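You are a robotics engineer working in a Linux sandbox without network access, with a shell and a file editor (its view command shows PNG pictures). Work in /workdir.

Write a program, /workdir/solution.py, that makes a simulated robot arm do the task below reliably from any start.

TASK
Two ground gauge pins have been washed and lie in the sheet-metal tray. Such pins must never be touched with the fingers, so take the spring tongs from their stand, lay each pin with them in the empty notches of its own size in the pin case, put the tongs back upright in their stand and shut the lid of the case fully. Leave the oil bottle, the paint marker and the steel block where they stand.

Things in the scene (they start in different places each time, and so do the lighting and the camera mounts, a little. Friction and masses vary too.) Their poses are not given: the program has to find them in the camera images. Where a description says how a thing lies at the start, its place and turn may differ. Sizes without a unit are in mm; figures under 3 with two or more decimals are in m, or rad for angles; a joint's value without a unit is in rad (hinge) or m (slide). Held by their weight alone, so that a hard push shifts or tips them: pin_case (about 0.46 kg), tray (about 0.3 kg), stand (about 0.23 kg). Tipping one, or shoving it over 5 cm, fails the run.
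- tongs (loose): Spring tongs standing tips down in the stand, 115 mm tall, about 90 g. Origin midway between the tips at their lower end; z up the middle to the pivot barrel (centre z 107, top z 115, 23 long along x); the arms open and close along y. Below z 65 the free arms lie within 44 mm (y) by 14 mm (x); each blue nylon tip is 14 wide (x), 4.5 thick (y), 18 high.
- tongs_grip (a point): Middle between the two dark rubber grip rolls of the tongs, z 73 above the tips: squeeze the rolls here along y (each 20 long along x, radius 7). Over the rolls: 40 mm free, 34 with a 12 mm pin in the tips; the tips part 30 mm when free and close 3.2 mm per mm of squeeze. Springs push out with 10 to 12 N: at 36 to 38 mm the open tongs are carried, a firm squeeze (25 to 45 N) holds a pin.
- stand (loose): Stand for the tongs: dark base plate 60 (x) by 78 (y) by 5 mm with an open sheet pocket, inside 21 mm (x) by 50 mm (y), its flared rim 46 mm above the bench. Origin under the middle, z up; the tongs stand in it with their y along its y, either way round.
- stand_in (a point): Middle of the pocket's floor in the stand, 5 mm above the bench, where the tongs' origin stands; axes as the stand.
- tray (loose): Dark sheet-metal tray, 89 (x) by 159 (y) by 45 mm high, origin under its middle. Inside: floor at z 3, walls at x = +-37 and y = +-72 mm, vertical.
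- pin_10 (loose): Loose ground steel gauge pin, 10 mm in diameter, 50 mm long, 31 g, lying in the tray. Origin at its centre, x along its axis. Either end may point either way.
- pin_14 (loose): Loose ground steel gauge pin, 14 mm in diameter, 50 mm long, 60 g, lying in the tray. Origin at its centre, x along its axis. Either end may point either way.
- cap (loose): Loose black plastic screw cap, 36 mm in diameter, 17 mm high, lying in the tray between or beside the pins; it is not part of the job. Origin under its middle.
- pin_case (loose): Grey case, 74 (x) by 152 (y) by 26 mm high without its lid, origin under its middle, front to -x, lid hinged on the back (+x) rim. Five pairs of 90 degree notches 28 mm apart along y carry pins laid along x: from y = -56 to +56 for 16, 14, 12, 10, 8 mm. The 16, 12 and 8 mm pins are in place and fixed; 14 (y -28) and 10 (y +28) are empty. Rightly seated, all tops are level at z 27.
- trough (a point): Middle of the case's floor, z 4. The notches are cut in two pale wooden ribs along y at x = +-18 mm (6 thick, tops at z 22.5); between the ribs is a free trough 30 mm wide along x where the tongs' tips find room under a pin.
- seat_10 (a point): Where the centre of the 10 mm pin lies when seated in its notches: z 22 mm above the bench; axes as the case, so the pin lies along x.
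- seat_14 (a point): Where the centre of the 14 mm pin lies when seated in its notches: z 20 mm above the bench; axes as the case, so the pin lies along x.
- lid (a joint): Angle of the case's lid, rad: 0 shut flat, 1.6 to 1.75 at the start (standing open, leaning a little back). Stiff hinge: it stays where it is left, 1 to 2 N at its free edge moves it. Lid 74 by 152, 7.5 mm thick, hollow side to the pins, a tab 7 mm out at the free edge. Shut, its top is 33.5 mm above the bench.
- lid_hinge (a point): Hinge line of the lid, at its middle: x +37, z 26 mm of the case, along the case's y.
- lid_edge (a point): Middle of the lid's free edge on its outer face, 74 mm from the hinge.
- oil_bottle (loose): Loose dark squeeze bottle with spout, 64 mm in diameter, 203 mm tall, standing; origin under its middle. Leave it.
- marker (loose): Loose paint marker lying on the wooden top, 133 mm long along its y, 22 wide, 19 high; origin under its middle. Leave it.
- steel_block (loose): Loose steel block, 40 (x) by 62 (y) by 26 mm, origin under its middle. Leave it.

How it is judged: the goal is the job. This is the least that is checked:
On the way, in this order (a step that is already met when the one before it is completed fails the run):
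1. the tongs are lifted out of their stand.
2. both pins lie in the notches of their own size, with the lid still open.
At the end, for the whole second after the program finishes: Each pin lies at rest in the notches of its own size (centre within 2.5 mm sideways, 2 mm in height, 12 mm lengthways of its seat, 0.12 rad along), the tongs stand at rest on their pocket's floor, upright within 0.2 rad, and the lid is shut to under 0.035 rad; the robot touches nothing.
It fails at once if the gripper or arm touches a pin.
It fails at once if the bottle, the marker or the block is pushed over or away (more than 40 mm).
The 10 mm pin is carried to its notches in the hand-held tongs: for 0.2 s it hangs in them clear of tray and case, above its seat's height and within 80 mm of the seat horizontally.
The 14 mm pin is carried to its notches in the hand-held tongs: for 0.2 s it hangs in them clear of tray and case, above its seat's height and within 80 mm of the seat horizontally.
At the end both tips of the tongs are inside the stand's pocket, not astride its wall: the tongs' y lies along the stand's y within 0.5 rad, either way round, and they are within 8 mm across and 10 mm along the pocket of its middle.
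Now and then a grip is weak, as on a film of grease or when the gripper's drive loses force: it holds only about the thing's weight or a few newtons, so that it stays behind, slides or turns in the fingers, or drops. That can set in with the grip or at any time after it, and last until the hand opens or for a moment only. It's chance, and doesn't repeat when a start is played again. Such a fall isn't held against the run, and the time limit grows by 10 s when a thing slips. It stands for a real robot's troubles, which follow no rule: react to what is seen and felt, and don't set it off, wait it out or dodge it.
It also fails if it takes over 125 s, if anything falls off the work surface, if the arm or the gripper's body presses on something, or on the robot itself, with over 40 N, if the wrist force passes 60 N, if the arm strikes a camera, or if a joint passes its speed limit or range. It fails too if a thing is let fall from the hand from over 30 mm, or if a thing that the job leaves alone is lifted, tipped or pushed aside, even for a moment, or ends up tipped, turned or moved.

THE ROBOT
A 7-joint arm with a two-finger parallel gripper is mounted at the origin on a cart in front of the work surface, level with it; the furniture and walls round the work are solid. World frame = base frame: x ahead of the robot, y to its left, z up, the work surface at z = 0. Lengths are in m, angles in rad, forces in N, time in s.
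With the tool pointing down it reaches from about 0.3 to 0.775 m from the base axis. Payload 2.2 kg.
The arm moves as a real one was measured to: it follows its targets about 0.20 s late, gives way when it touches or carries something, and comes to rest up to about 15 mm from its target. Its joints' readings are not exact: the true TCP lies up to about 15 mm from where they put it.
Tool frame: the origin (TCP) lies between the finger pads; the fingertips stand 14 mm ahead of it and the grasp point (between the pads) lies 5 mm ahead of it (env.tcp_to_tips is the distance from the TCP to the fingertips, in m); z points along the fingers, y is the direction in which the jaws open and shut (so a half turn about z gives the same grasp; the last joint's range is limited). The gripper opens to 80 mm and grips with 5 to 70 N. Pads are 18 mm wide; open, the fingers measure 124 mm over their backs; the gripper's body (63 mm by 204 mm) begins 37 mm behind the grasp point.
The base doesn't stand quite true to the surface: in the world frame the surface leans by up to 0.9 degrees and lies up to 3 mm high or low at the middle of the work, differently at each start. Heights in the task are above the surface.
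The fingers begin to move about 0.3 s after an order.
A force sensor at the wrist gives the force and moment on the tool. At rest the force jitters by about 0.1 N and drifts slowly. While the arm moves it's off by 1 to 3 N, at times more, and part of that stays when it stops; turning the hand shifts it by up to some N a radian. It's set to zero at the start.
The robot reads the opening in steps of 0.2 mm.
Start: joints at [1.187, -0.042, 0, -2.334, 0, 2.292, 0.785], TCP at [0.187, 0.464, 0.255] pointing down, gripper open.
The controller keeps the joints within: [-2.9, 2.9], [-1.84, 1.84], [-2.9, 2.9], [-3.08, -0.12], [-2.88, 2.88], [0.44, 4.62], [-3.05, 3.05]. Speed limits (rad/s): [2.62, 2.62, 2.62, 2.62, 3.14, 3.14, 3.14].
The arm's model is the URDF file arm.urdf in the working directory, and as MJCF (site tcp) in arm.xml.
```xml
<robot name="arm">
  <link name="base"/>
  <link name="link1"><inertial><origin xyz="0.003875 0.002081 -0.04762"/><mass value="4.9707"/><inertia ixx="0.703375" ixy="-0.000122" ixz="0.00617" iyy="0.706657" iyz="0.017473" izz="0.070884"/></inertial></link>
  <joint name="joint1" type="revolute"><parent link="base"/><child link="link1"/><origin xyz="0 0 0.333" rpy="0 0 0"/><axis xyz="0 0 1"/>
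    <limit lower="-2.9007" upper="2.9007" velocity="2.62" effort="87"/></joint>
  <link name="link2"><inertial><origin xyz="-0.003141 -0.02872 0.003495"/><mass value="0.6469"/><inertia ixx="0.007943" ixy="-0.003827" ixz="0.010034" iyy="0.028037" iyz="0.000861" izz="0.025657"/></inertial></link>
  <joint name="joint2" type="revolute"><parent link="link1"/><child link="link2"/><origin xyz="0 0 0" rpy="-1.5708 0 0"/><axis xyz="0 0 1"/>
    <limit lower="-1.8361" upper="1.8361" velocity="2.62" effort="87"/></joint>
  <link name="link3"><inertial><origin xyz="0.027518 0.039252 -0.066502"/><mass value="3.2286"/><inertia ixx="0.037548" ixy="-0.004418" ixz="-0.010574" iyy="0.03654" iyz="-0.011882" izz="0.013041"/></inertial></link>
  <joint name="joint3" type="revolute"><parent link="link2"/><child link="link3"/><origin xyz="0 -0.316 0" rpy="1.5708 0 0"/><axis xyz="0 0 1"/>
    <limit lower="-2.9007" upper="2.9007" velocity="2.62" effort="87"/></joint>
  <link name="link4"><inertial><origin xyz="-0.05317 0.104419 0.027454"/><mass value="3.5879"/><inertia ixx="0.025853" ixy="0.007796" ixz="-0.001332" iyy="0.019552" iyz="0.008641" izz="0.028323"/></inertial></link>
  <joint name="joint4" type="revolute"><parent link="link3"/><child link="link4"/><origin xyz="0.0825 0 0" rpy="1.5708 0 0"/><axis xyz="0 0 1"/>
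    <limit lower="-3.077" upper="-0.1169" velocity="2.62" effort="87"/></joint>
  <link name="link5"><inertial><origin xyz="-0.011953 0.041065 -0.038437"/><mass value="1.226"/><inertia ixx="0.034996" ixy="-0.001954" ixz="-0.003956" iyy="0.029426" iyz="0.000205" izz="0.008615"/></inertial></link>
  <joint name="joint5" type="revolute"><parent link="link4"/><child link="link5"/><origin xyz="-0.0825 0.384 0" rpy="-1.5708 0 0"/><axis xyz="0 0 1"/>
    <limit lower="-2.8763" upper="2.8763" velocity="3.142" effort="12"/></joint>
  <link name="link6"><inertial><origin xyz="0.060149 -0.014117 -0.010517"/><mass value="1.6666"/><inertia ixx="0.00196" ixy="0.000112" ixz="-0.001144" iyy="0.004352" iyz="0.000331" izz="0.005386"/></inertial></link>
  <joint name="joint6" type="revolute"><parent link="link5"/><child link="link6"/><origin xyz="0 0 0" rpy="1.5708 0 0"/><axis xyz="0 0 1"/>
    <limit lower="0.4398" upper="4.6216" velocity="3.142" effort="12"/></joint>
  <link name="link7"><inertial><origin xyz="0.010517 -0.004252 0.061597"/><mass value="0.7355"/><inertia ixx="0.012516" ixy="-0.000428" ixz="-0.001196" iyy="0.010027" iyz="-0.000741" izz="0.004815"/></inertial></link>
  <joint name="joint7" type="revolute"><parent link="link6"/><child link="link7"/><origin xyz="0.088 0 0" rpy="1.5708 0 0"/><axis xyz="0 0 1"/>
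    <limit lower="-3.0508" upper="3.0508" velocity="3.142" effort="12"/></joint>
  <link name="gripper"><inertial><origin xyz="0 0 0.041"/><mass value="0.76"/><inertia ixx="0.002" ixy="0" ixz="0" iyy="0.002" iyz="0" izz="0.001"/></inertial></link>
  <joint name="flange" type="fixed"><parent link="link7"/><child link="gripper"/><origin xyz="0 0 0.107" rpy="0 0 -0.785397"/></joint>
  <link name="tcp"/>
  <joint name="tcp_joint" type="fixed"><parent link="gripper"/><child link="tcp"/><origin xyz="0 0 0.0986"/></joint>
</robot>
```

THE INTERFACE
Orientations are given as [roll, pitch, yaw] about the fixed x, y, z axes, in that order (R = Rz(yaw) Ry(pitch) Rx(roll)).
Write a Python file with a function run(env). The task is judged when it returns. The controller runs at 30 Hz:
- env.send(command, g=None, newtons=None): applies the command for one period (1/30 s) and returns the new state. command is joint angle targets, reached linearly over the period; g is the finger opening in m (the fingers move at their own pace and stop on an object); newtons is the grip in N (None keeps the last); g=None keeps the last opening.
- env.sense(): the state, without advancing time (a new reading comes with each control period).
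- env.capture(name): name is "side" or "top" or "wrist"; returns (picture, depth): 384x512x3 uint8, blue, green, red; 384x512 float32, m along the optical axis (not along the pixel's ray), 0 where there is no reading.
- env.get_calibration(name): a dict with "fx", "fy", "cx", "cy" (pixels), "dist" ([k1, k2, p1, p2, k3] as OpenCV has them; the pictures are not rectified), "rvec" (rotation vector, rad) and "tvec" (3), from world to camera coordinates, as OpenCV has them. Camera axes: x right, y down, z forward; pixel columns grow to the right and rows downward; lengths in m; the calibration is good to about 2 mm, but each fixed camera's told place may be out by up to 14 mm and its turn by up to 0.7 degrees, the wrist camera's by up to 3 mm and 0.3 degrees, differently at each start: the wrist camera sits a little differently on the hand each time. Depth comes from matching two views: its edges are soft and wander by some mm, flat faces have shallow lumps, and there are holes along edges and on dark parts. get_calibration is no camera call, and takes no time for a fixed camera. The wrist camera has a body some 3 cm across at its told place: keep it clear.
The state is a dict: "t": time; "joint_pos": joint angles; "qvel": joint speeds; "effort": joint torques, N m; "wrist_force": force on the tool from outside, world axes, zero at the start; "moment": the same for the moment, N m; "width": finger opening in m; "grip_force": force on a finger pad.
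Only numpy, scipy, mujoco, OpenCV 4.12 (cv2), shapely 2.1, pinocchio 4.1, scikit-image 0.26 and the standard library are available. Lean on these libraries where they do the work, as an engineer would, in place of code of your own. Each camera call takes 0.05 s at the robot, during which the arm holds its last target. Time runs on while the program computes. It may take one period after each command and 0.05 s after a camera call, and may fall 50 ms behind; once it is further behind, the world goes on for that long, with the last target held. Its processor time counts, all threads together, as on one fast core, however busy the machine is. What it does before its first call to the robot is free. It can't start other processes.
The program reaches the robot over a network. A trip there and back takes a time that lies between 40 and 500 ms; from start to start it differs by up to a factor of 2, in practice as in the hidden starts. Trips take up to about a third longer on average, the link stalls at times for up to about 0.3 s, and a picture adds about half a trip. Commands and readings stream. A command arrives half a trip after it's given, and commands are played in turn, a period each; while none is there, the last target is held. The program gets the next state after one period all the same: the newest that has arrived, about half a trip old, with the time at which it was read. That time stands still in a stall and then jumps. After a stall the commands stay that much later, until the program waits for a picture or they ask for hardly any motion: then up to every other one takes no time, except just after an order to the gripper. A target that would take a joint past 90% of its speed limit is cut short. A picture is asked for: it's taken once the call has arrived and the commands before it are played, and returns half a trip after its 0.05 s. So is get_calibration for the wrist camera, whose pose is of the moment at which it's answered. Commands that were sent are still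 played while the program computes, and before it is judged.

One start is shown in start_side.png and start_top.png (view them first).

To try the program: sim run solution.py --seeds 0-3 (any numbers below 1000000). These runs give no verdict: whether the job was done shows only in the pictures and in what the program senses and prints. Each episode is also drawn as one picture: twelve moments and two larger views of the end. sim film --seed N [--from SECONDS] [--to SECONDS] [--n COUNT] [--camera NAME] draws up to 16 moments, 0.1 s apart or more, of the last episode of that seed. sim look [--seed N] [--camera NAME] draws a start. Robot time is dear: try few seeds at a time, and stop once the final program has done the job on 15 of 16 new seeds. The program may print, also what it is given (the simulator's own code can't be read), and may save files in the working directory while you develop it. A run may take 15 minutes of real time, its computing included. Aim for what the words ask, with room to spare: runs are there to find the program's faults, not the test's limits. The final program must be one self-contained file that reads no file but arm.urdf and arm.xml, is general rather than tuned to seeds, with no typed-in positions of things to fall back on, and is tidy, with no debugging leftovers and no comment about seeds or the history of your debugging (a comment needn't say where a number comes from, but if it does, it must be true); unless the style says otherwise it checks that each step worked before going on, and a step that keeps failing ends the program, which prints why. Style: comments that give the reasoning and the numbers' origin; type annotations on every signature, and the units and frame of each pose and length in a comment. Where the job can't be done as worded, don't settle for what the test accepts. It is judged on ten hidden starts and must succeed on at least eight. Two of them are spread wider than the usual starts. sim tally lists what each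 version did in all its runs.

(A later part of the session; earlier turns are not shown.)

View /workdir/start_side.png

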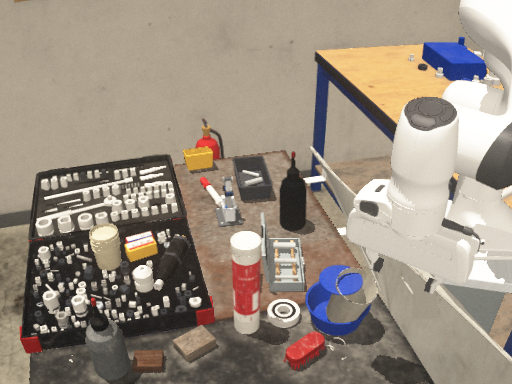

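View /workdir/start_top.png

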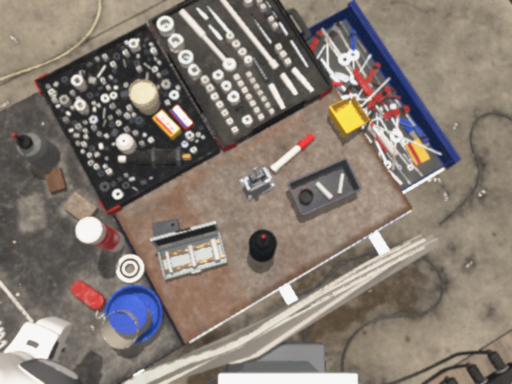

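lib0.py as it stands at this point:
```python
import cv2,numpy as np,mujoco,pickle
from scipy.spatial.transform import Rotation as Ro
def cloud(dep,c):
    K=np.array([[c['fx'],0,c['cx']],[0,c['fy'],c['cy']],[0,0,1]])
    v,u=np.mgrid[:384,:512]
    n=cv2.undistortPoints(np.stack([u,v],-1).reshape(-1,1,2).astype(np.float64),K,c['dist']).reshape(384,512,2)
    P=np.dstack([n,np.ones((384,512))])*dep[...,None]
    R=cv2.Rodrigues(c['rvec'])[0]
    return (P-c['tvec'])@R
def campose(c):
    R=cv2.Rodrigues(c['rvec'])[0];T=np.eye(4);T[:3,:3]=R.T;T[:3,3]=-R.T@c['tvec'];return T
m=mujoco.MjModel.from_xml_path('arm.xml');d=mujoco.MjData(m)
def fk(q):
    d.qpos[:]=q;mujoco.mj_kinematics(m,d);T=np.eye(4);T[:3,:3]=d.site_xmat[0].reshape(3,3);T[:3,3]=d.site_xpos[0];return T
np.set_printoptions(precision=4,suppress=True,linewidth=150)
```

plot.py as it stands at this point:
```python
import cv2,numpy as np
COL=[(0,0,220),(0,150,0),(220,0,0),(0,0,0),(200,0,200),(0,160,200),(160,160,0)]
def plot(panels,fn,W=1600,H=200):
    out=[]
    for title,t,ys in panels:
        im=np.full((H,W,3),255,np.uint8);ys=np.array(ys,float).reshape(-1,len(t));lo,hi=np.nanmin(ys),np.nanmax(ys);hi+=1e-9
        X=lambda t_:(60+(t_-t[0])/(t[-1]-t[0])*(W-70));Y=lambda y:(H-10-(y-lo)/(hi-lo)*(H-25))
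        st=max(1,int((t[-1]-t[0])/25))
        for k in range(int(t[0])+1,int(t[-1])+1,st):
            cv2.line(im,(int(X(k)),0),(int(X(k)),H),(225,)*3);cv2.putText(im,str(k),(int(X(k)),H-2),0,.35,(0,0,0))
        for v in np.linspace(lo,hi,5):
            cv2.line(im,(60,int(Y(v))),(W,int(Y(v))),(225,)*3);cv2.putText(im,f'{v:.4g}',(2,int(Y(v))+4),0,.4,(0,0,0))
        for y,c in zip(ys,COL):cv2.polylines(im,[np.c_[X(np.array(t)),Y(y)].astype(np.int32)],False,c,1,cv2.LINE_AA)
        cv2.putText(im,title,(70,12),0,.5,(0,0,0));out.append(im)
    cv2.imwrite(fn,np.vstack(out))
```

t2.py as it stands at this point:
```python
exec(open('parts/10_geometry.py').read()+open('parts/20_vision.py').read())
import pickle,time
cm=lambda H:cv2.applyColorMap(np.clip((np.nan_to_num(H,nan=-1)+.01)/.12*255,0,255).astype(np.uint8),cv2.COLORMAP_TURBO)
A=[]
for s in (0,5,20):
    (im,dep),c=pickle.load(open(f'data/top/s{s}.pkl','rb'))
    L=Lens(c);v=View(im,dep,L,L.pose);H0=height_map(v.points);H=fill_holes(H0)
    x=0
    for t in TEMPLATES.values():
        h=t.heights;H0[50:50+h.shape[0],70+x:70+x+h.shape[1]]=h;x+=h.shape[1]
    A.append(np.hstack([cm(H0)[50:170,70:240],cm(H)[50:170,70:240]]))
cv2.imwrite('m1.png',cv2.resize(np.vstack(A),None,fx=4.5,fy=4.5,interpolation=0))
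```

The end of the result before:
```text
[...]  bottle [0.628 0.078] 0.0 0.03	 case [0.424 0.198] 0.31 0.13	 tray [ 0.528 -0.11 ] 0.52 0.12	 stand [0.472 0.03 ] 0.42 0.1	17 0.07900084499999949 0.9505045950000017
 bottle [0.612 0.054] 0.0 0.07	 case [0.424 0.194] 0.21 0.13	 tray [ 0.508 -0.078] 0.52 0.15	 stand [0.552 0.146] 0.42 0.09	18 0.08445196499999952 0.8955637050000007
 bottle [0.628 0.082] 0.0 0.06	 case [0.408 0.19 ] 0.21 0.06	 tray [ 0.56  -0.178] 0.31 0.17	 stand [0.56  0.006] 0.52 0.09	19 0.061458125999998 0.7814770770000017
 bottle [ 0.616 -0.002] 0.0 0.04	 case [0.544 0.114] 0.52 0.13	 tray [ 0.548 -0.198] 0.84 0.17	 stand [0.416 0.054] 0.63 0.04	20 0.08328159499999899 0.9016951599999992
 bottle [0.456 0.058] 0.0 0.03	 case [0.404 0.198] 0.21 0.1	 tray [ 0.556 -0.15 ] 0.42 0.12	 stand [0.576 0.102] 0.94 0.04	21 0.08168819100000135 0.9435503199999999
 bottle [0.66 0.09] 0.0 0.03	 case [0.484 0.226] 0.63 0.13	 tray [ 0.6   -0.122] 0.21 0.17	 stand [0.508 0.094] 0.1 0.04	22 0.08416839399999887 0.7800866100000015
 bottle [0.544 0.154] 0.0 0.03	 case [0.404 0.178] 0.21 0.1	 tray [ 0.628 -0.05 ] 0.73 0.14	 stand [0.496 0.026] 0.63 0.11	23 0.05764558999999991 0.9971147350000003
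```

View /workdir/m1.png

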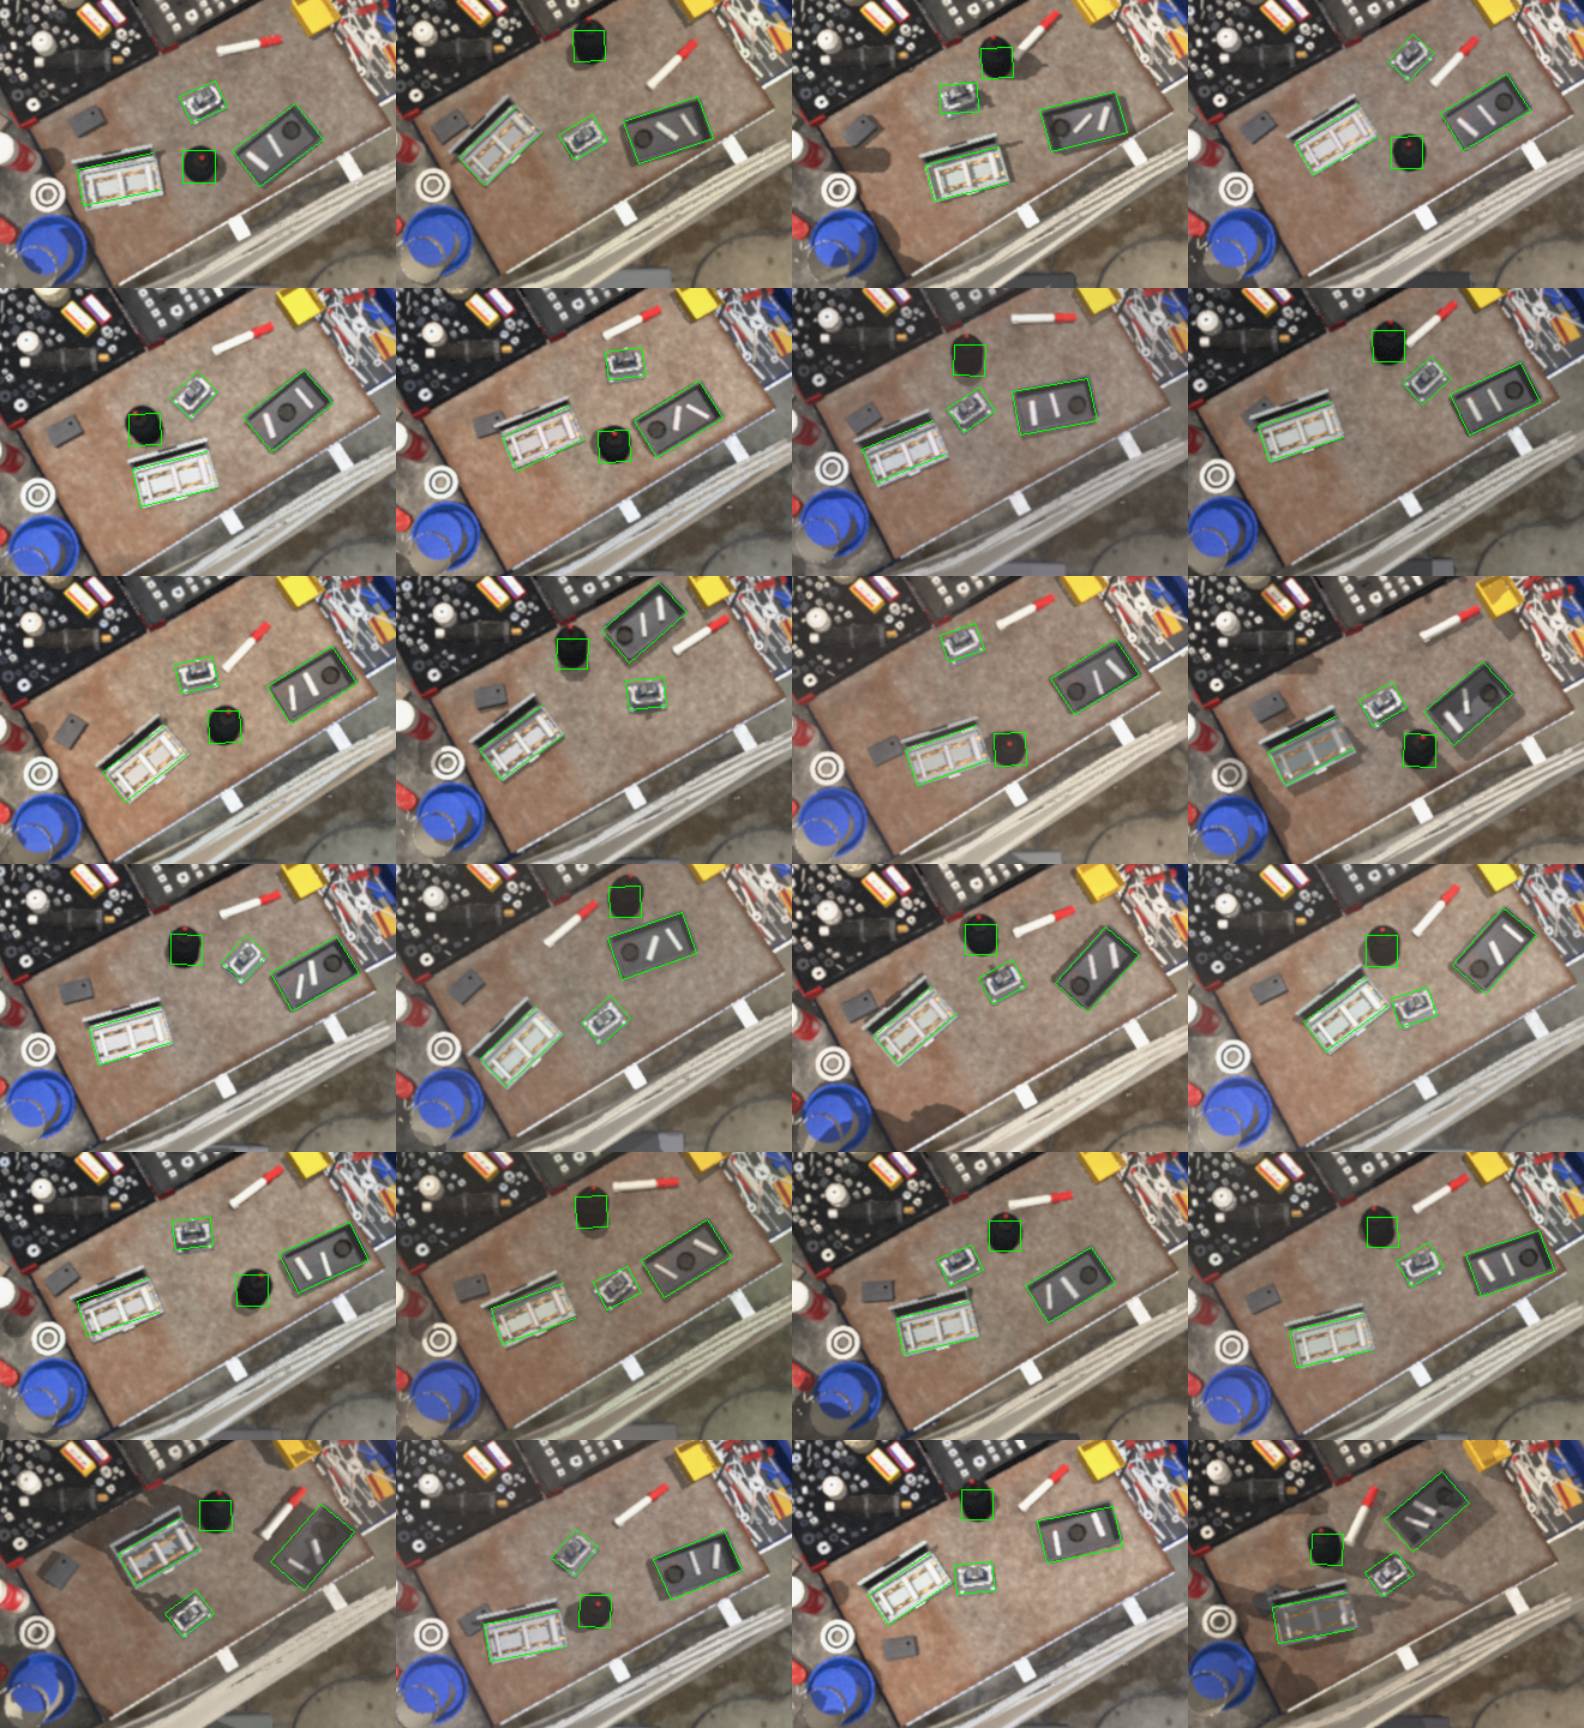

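```bash
cd /workdir; cat > parts/30_arm.py <<'E'


# -------------------------------------------------------------------------------------- arm

# Motions are planned for the "hand" frame: the tool frame turned half over about its x, so
# that its z points up, like that of the tongs it holds. Its origin is the TCP.
HAND_IN_TOOL = frame(roll=np.pi)
FINGERTIP = -0.0136  # m, z in the hand frame
PALM = 0.0324  # m, z in the hand frame: the body begins 37 mm behind the grasp point

# The arm acts as a joint spring plus a spring at the flange, with dry friction in each joint.
# The figures are round values that match its logged torques against its tracking errors.
JOINT_STIFFNESS = np.diag([40.0, 30, 50, 25, 35, 25, 10])  # N m / rad
JOINT_DAMPING = np.diag([4.0, 6, 5, 5, 3, 2, 1])  # N m s / rad
FLANGE_STIFFNESS = np.diag([400.0] * 3 + [15.0] * 3)  # N / m, N m / rad
FLANGE_DAMPING = np.diag([37.0] * 3 + [2.0] * 3)  # N s / m, N m s / rad
FRICTION = np.array([0.85, 1.0, 0.6, 0.95, 0.65, 0.65, 0.4])  # N m
HAND_EXCESS = 2.0  # N, weight at the flange that the arm's own gravity compensation misses

JOINT_LOW = np.array([-2.9, -1.84, -2.9, -3.08, -2.88, 0.44, -3.05])
JOINT_HIGH = np.array([2.9, 1.84, 2.9, -0.12, 2.88, 4.62, 3.05])
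MOVING = [0, 1, 3, 4, 5, 6]  # Joint 3 stays put: six joints suffice and the elbow stays up.


def coordinates(pose: Pose) -> Array:
    """The arguments of frame() for a hand pose (world), with the yaw that joint 7 can take."""
    middle = np.arctan2(pose[1, 3], pose[0, 3]) + np.pi / 4  # the yaw at which joint 7 is zero
    yaw = middle + (heading(pose) - middle + np.pi) % (2 * np.pi) - np.pi
    return np.r_[pose[:3, 3], yaw, -np.arcsin(pose[2, 0]), np.arctan2(pose[2, 1], pose[2, 2])]


def timed_path(poses: Sequence[Pose], speeds: float | Sequence[float], ramp: float) -> list[Pose]:
    """One hand pose (world) per period along straight legs between poses.

    speeds (m/s) is one for all legs or one for each. Averaging over ramp seconds makes the
    start and stop smooth and rounds the corners.
    """
    corners = np.array([coordinates(pose) for pose in poses])
    legs = np.diff(corners, axis=0)
    swivel = legs[:, 3] - np.diff(np.arctan2(corners[:, 1], corners[:, 0]))
    # 1.8 rad/s for joint 7 and 0.6 rad/s of tilt keep the wrist well inside its speed limits.
    durations = np.max([norm(legs[:, :3], axis=1) / speeds, np.abs(swivel) / 1.8,
                        norm(legs[:, 4:], axis=1) / 0.6], axis=0) + 1e-6
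    times = np.r_[0, np.cumsum(durations)]
    window = np.hanning(round(ramp / DT) + 2)
    clock = np.arange(-len(window), times[-1] / DT + len(window)) * DT
    smooth = [np.convolve(np.interp(clock, times, column), window / window.sum(), "valid")
              for column in corners.T]
    return [frame(*row) for row in np.transpose(smooth)[2:]]


class Arm:
    """Streams targets that make up for the arm's softness, lag and friction."""

    def __init__(self, env: Any) -> None:
        self.env = env
        self.model = mujoco.MjModel.from_xml_path("arm.xml")
        self.data = mujoco.MjData(self.model)
        self.state = env.sense()
        self.wanted = self.joints  # rad, where the joints are meant to be
        self.push = np.zeros(7)  # direction in which each joint's friction is made up for
        self.friction = np.array([FRICTION, FRICTION])  # N m, moving backwards and forwards
        self.load = 0.0  # N, weight of what the hand holds
        self.opening, self.force = 0.08, 20.0  # m and N, the order to the gripper
        self.lag = 15  # periods until a command shows in the readings
        self.watch: Callable[[], None] | None = None  # called after every period

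    @property
    def joints(self) -> Array:
        """The newest joint readings (rad)."""
        return np.array(self.state["joint_pos"])

    @property
    def pose(self) -> Pose:
        """The hand's pose (world) by the newest readings."""
        return self.forward(self.joints)

    def forward(self, joints: Array) -> Pose:
        """The hand's pose (world) for joint angles (rad)."""
        self.data.qpos[:] = joints
        mujoco.mj_kinematics(self.model, self.data)
        tool = np.eye(4)
        tool[:3, :3], tool[:3, 3] = self.data.site_xmat[0].reshape(3, 3), self.data.site_xpos[0]
        return tool @ HAND_IN_TOOL

    def _jacobian(self, point: Array) -> Array:
        """Jacobian of a point (m, world) of the hand, at the angles last given to forward()."""
        jacobian = np.zeros((6, 7))
        mujoco.mj_comPos(self.model, self.data)
        mujoco.mj_jac(self.model, self.data, jacobian[:3], jacobian[3:], point,
                      self.model.nbody - 1)
        return jacobian

    def inverse(self, pose: Pose, start: Array) -> Array | None:
        """Joint angles near start for a hand pose (world); None if it is out of reach."""
        joints = start.copy()
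        for _ in range(20):
            now = self.forward(joints)
            error = np.r_[pose[:3, 3] - now[:3, 3],
                          cv2.Rodrigues(pose[:3, :3] @ now[:3, :3].T)[0].ravel()]
            if np.abs(error).max() < 2e-5:
                return joints
            step = np.linalg.solve(self._jacobian(now[:3, 3].copy())[:, MOVING], error)
            joints[MOVING] += step * min(1, 0.5 / np.abs(step).max())
        return None

    def reaches(self, pose: Pose) -> bool:
        """Whether a hand pose (world) leaves room to the joint limits and the singularities."""
        azimuth = np.arctan2(pose[1, 3], pose[0, 3])
        swivel = np.pi / 4 + azimuth - coordinates(pose)[3]
        joints = self.inverse(pose, np.array([azimuth, 0.3, 0, -2.1, 0, 2.4, swivel]))
        # The elbow is straight at joint 4 = -0.47, the wrist at joint 6 = pi.
        return joints is not None and joints[3] < -0.75 and joints[5] < 2.95 and bool(
            ((joints > JOINT_LOW + 0.12) & (joints < JOINT_HIGH - 0.12)).all())

    def _springs(self, joints: Array) -> tuple[Array, Array, Array]:
        """Stiffness and damping matrices, and the torques that carry the excess weight."""
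        self.forward(joints)
        flange = self._jacobian(self.data.xpos[-1].copy())
        return (JOINT_STIFFNESS + flange.T @ FLANGE_STIFFNESS @ flange,
                JOINT_DAMPING + flange.T @ FLANGE_DAMPING @ flange,
                flange[2] * (HAND_EXCESS + self.load))

    def _send(self, speed: Array = np.zeros(7), acceleration: Array = np.zeros(7)) -> None:
        """One period: the target leads the wanted angles by the stretch the motion needs."""
        stiffness, damping, torque = self._springs(self.wanted)
        inertial = np.zeros(7)
        mujoco.mj_makeM(self.model, self.data)
        mujoco.mj_mulM(self.model, self.data, inertial, acceleration)
        friction = self.push * np.where(self.push > 0, self.friction[1], self.friction[0])
        lead = np.linalg.solve(stiffness, torque + inertial + damping @ speed + friction)
        target = np.clip(self.wanted + lead, JOINT_LOW, JOINT_HIGH)
        self.state = self.env.send(target, self.opening, self.force)
        if self.watch:
            self.watch()

    def hold(self, periods: int) -> None:
        """Keep the present target."""
        for _ in range(periods):
            self._send()

    def follow(self, path: Sequence[Pose], stop: Callable[[], bool] | None = None) -> bool:
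        """Play hand poses (world), one per period; True if stop() cut them short."""
        joints = [self.wanted]
        for pose in path:
            joints.append(self.inverse(pose, joints[-1]))
            if joints[-1] is None:
                raise Failed("a path leaves the arm's reach")
        speeds = np.gradient(joints, DT, axis=0)
        accelerations = np.gradient(speeds, DT, axis=0)
        for self.wanted, speed, acceleration in zip(joints[1:], speeds[1:], accelerations[1:]):
            self.push = np.where(np.abs(speed) > 1e-3, np.sign(speed), self.push)
            self._send(speed, acceleration)
            if stop and stop():
                return True
        return False

    def rest(self) -> None:
        """Accept where the arm has come to rest, and leave it to the joints' friction."""
        self.wanted, self.push = self.joints, np.zeros(7)
E
cat > hook.txt <<'E'

import pickle as _pk, zlib as _zl, builtins as _b, traceback as _tb
class _Env:
    def __init__(s,env):s.e=env;s.log=[];s.pics=[];s.tcp_to_tips=env.tcp_to_tips;s.cal={}
    def sense(s):return s.e.sense()
    def send(s,q,g=None,newtons=None):
        st=s.e.send(q,g,newtons);a=_ARM[0];s.log.append((np.array(q),a.wanted.copy(),g,newtons,st,a.push.copy()));return st
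    def capture(s,n):
        a=s.e.capture(n);s.pics.append((n,a,s.e.sense(),len(s.log)));return a
    def get_calibration(s,n):
        s.cal[n]=s.e.get_calibration(n);return s.cal[n]
_ARM=[None];_run=run;_init=Arm.__init__
def _i(self,*a,**k):_ARM[0]=self;_init(self,*a,**k)
Arm.__init__=_i
def print(*a):_b.print('%.1f'%(_ARM[0].state['t'] if _ARM[0] else 0),*a)
np.set_printoptions(precision=4,suppress=True,linewidth=170)
def run(env):
    e=_Env(env)
    try:_run(e)
    except Exception:_b.print(_tb.format_exc())
    h='%08x'%_zl.crc32(e.cal['top']['rvec'].tobytes()) if 'top' in e.cal else 'x'
    _b.print('DUMP',h);_pk.dump((e.log,e.pics,e.cal),open(f'data/{h}.pkl','wb'))
E
cat > p3.txt <<'E'
def run(env):
    arm=Arm(env);L=Lens(env.get_calibration('wrist'));mount=inv(arm.pose)@L.pose
    def go(ps,v,ramp=.5,hold=18):
        arm.follow(timed_path([arm.forward(arm.wanted)]+ps,v,ramp));arm.hold(hold)
        if hold:print('err',(arm.pose-ps[-1])[:3,3]*1e3,(arm.joints-arm.wanted)*1e3)
    def look():
        a=env.capture('wrist');arm.state=env.sense();return View(*a,L,arm.pose@mount)
    go([frame(z=.09)@arm.pose,frame(.5,.1,.34,.5),frame(.57,.06,.3,.5)],.35,.6)
    for r,p in ((.3,0),(-.2,.2),(0,0)):go([frame(.57,.06,.3,.5,p,r)],.1)
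    arm.wanted=arm.wanted.copy()
    go([frame(.58,.06,.19,.5)],.2);v=look();arm.rest()
    t=Thing(TONGS,v.on_bench(frame(.585,.062,0,.5),.005))
    for k in range(2):
        d,sh=fit(TONGS,v.around(t,.03,.06),FLAT,(.008,.002,.001));t.pose=t.pose@d;print(coordinates(t.pose),sh)
    g=t.pose@frame(z=.115-PALM)
    arm.opening=.06
    go([frame(z=.03)@g],.1);look();arm.rest();go([frame(z=.006)@g],.05);arm.rest()
    f0=arm.state['wrist_force'].copy()
    hit=arm.follow(timed_path([arm.pose,frame(z=-.008)@g],.006,.2),lambda:arm.state['wrist_force'][2]-f0[2]>2.5);arm.hold(15)
    print('hit',hit,(inv(g)@arm.pose)[:3,3]*1e3,arm.state['wrist_force']-f0);arm.rest()
    go([frame(z=.0025)@arm.pose],.02);arm.rest();print((inv(g)@arm.pose)[:3,3]*1e3,arm.state['wrist_force']-f0)
    arm.opening=.038;arm.force=25;arm.hold(40);print(arm.state['width'],arm.state['grip_force'],arm.state['wrist_force']-f0);look()
    arm.load=.9;go([frame(z=.07)@arm.pose],.1);look()
    for w,n in ((.038,40),(.037,40),(.036,40),(.034,40),(.032,40),(.028,25),(.028,40),(.0375,25),(.039,25)):
        arm.opening=w;arm.force=n;arm.hold(27);print(w,n,arm.state['width'],arm.state['grip_force'])
        if w in(.034,.028,.0375):look()
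    env.capture('side')
E
cat parts/10* parts/20* parts/30* p3.txt hook.txt > probe3.py; sim run probe3.py --seeds 0
```

```text
seed 0: ran (35.28 s, 0.33 s of it while the program computed)
  peaks (forces smoothed over 0.04 s; joint_speed as a share of its limit): {'wrist_N': 2.16, 'joint_speed': 0.3}
  printed:
    3.3 err [ 1.3088 -0.9865  1.0437] [ 1.9899 -0.4939 -3.9472  0.7538 -0.0223  4.5864 -1.4778]
    4.9 err [ 0.828  -2.4001  1.1863] [  3.502   -1.6744  -3.9108   1.5324 -13.5942   2.2902   2.214 ]
    6.9 err [0.726  0.7789 1.3876] [ 2.6639 -0.9334 -3.8949  2.4556  8.412   1.1171 -1.9422]
    8.6 err [ 2.1752 -2.2462  0.7698] [  2.7734   2.2909  -3.9483   3.8771 -14.0113   3.3515   3.688 ]
    10.3 err [ 0.9688 -2.051   1.6971] [  2.2617  -3.0242  -3.9141  -0.9914 -13.9458   3.6029   4.7412]
    10.7 [ 0.578   0.06    0.0168  0.512  -0.0137 -0.0087] 0.9811111111111112
    10.7 [ 0.578   0.06    0.0168  0.512  -0.0137 -0.0087] 0.9811111111111112
    12.6 err [ 0.9159 -0.7345  1.9781] [ -0.4027  -3.6692  -0.058   -1.1635 -12.1234   3.0789   5.5384]
    14.8 err [ 1.3631 -0.5265  2.1369] [ -0.4364  -3.1437   0.0368   0.2611 -12.2785   2.2612   5.5481]
    18.2 hit False [ 1.6889 -1.3832 -3.4116] [-0.1087  0.6204  0.9201]
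    19.5 err [0.9972 0.1468 0.7902] [ 0.0006 -0.5151  0.0538  0.6565 -0.0566  2.8051  0.1138]
    19.5 [ 2.675  -1.7721 -0.1378] [ 0.4609  0.0365 -0.4504]
    20.8 0.038319 10.675303637981415 [ 0.7582 -0.0431 -1.0318]
    23.1 err [ 2.2567 -0.138   0.5683] [-0.4203  3.178  -0.0335  5.6824 -1.7922  1.2619  0.1708]
    24.5 0.038 40 0.038319 10.681996643543243
    25.4 0.037 40 0.037355 11.016563326120377
    26.3 0.036 40 0.03615 11.331523060798645
    27.2 0.034 40 0.034222 11.957360655069351
    28.4 0.032 40 0.032294 12.575230747461319
    29.4 0.028 25 0.029402 24.998767375946045
    30.7 0.028 40 0.02892 39.42471323534846
    31.8 0.0375 25 0.037114 11.008881032466888
    33.3 0.039 25 0.039283 7.814408540725708
    DUMP x
seed 0 drawn, picture: /workdir/pics/film_27_0.png
1 run
```

```bash
cd /workdir; cp data/x.pkl data/p3.pkl; cat > a6.py <<'E'
from lib0 import *
from plot import plot
import sys
log,pics,cal=pickle.load(open('data/p3.pkl','rb'))
t=np.array([l[4]['t'] for l in log]);W=np.array([l[1] for l in log]);Q=np.array([l[4]['joint_pos'] for l in log]);V=np.array([l[4]['qvel'] for l in log]);E=np.array([l[4]['effort'] for l in log]);F=np.array([l[4]['wrist_force'] for l in log])
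R=[]
for q,e in zip(Q,E):
    d.qpos[:]=q;d.qvel[:]=0;mujoco.mj_forward(m,d);J=np.zeros((6,7));mujoco.mj_jacBody(m,d,J[:3],J[3:],8);R.append(e-d.qfrc_bias-J[2]*2)
R=np.array(R);n=np.arange(len(t))/30
plot([(f'j{j+1}',n,[R[:,j].clip(-1.5,1.5),(V[:,j]*10).clip(-.5,.5)]) for j in range(7)]+[('F',n,F.T),('w',n,[[l[4]['width']*1e3 for l in log],[l[4]['grip_force'] for l in log]])],'m1.png',H=170)
ims=[p[1][0] for p in pics]
cv2.imwrite('m2.png',cv2.resize(np.vstack([np.hstack(ims[i:i+3]) for i in (0,3,6)]),None,fx=1.25,fy=1.25))
E
python a6.py
```

View /workdir/m1.png

View /workdir/m2.png

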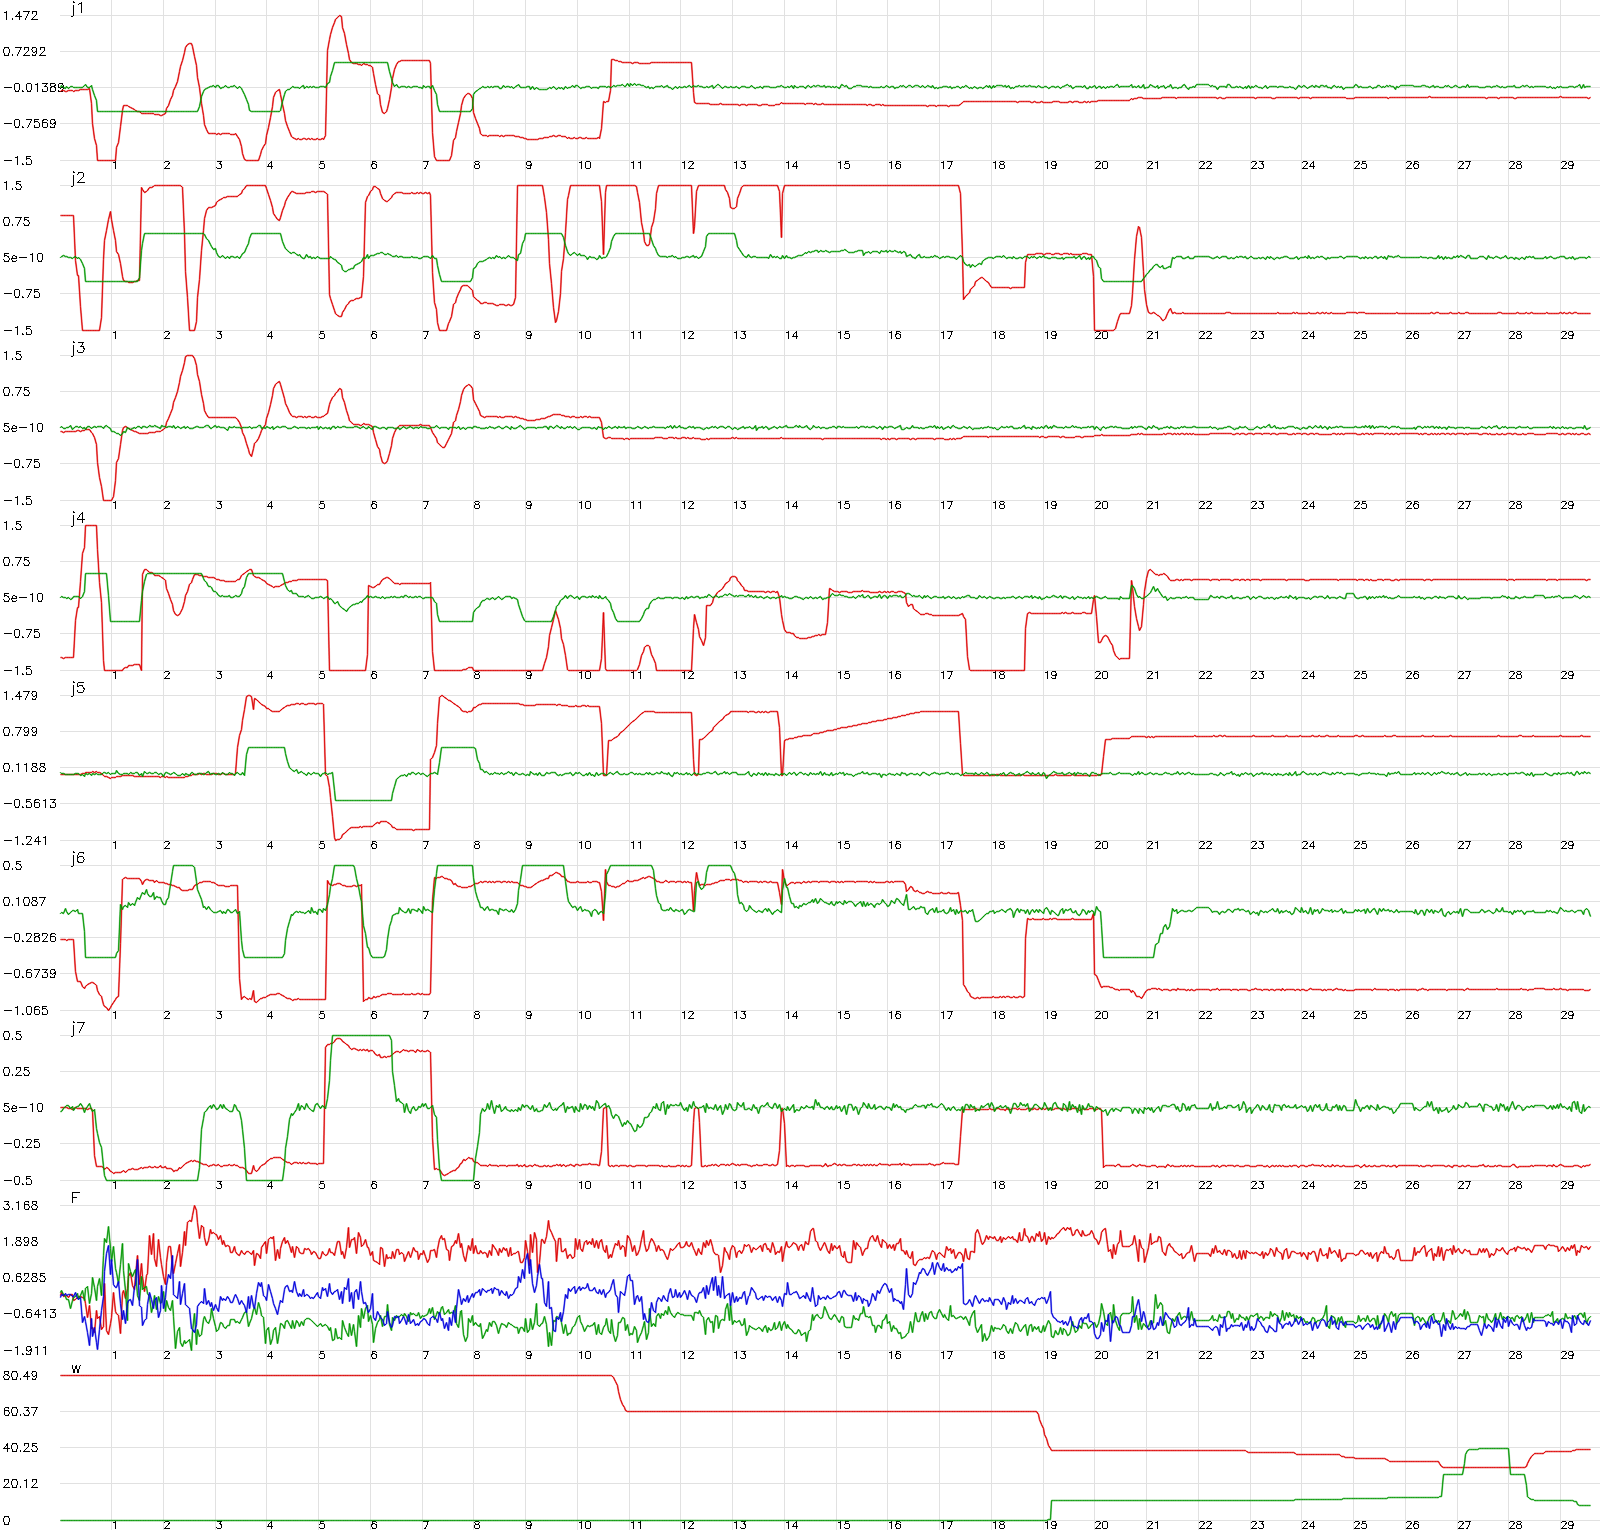

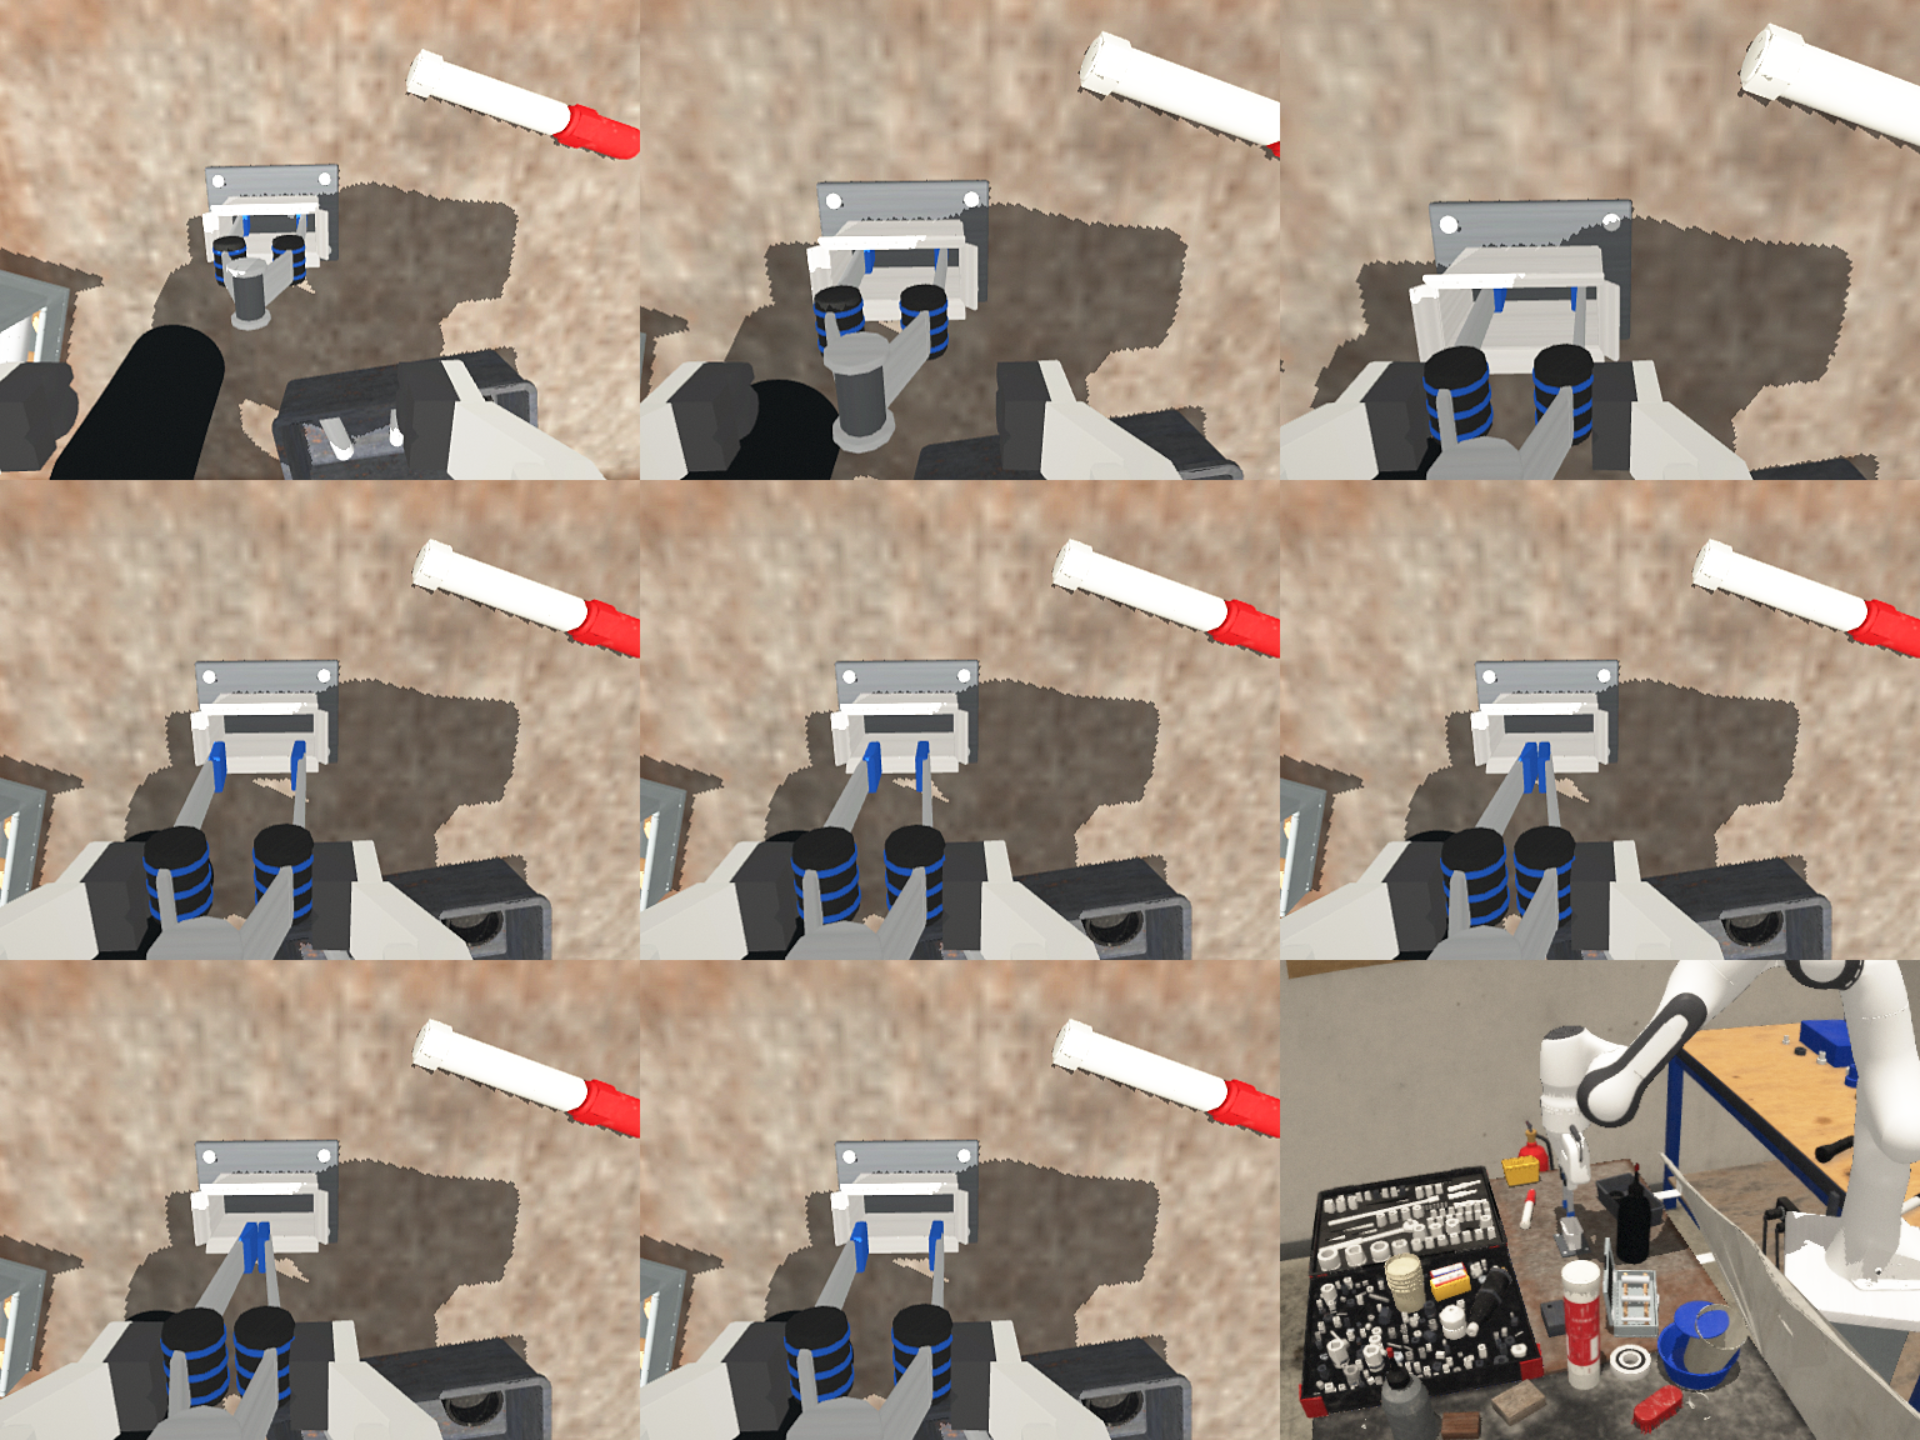

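```bash
cd /workdir; cat > t3.py <<'E'
exec(open('parts/10_geometry.py').read()+open('parts/20_vision.py').read()+open('parts/30_arm.py').read())
import pickle
from lib0 import fk
src=open('a5.py').read();exec(src[src.index('def scat'):src.index('L=[]')])
log,pics,cal=pickle.load(open('data/p3.pkl','rb'))
L=Lens(cal['wrist']);mount=inv(fk(log[0][4]['joint_pos'])@HAND_IN_TOOL)@L.pose;print(mount)
R=[]
for i in (0,3):
    n,(im,dep),st,k=pics[i];H=fk(st['joint_pos'])@HAND_IN_TOOL;v=View(im,dep,L,H@mount);p=apply(inv(H)@v.bench,v.points);k=(p[:,2]>(-.03 if i==0 else -.095))&(abs(p[:,0])<.03);p=p[k];c=v.colours[k].astype(int)+30
    R.append(np.hstack([scat(p,c,(1,0),(0,0),7),scat(p,c,(1,2),(0,-.03),7),scat(p,c,(0,2),(0,-.03),7)]))
cv2.imwrite('m1.png',cv2.resize(np.vstack(R),None,fx=.8,fy=.8,interpolation=cv2.INTER_AREA))
E
python t3.py
```

View /workdir/m1.png

```text
[[-0.0015 -0.9522 -0.3055  0.0639]
 [-1.      0.001   0.0017 -0.0202]
 [-0.0013  0.3055 -0.9522  0.0778]
 [ 0.      0.      0.      1.    ]]
```

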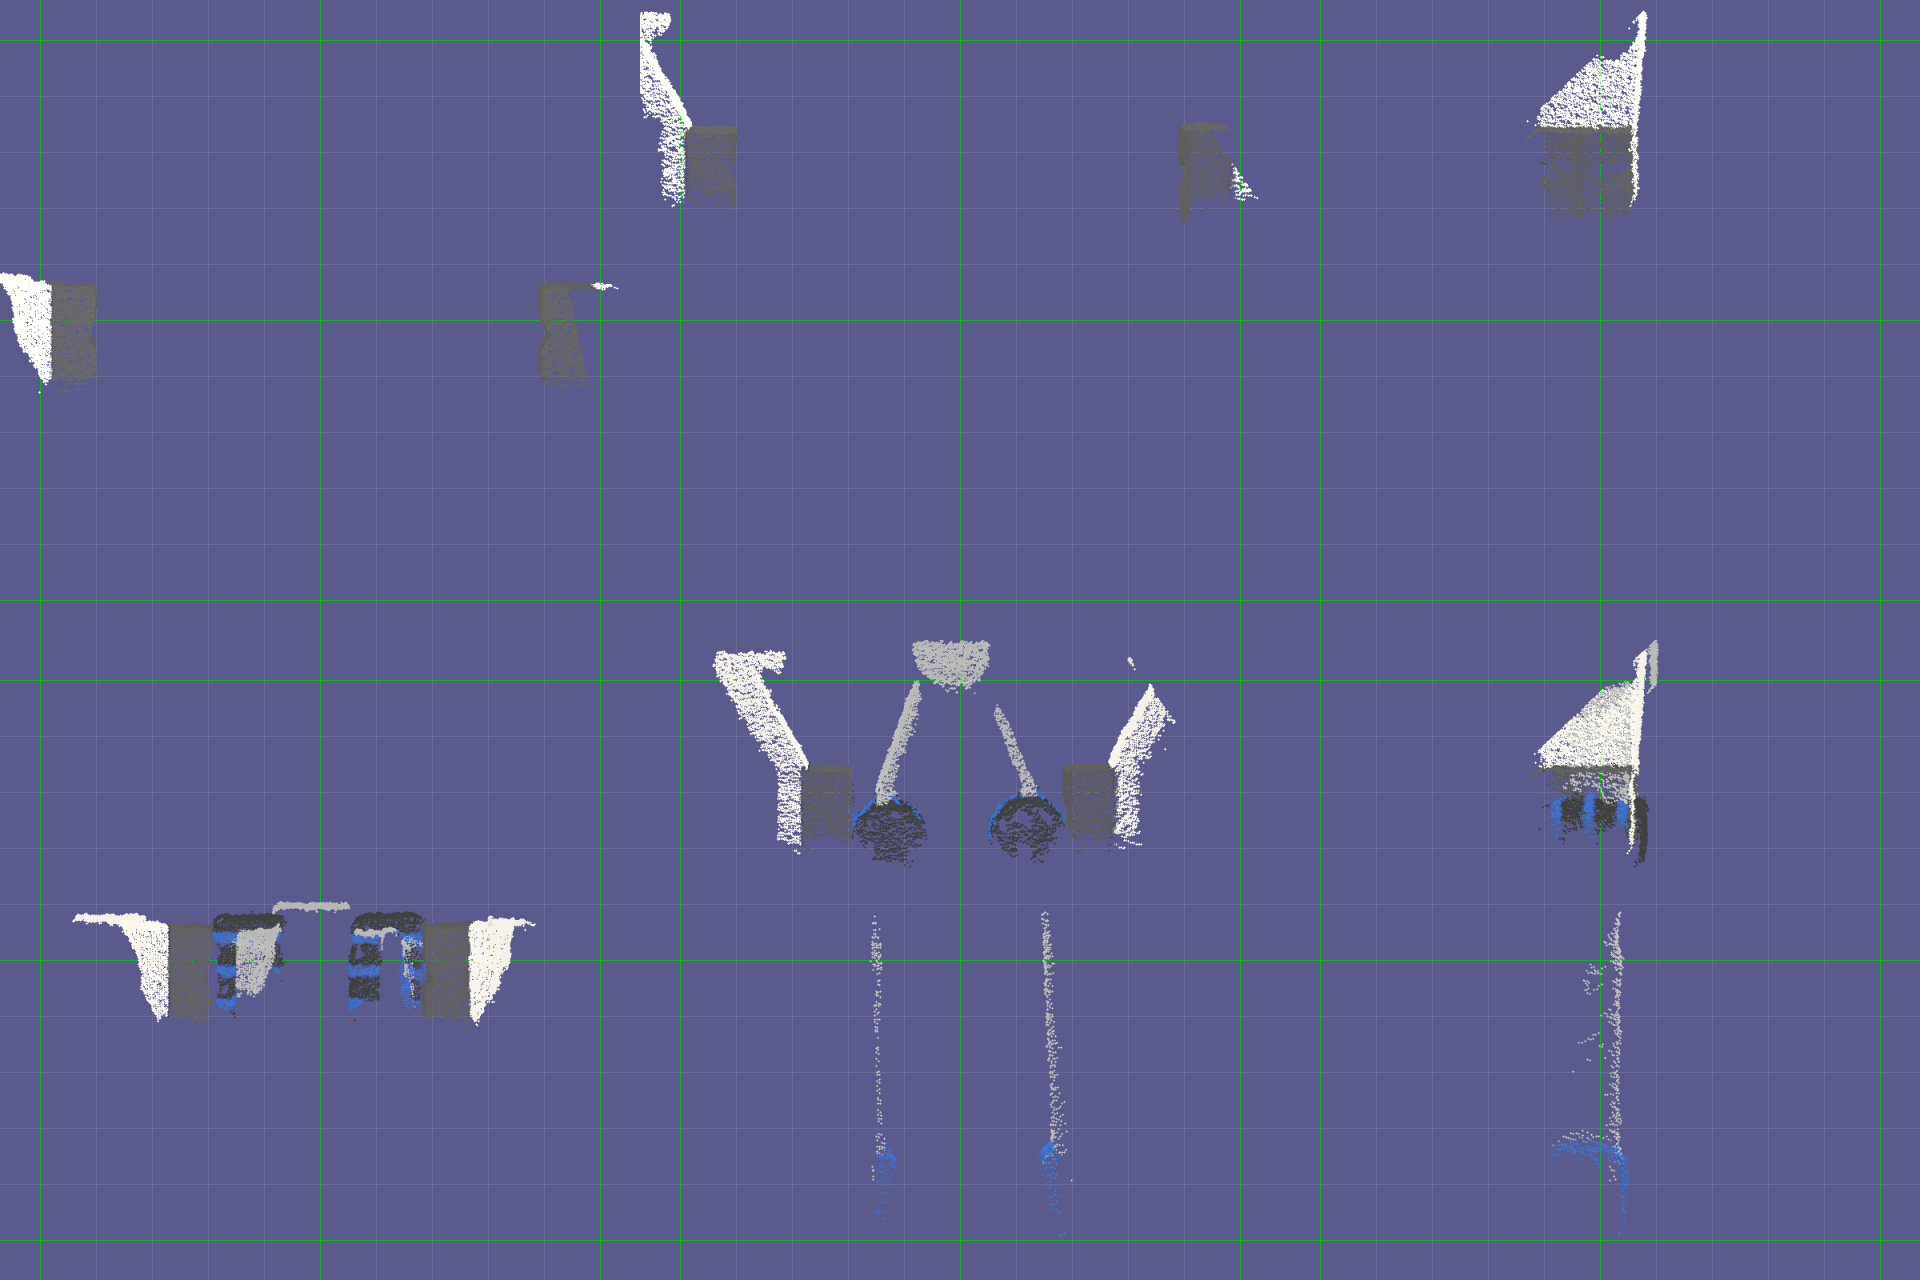

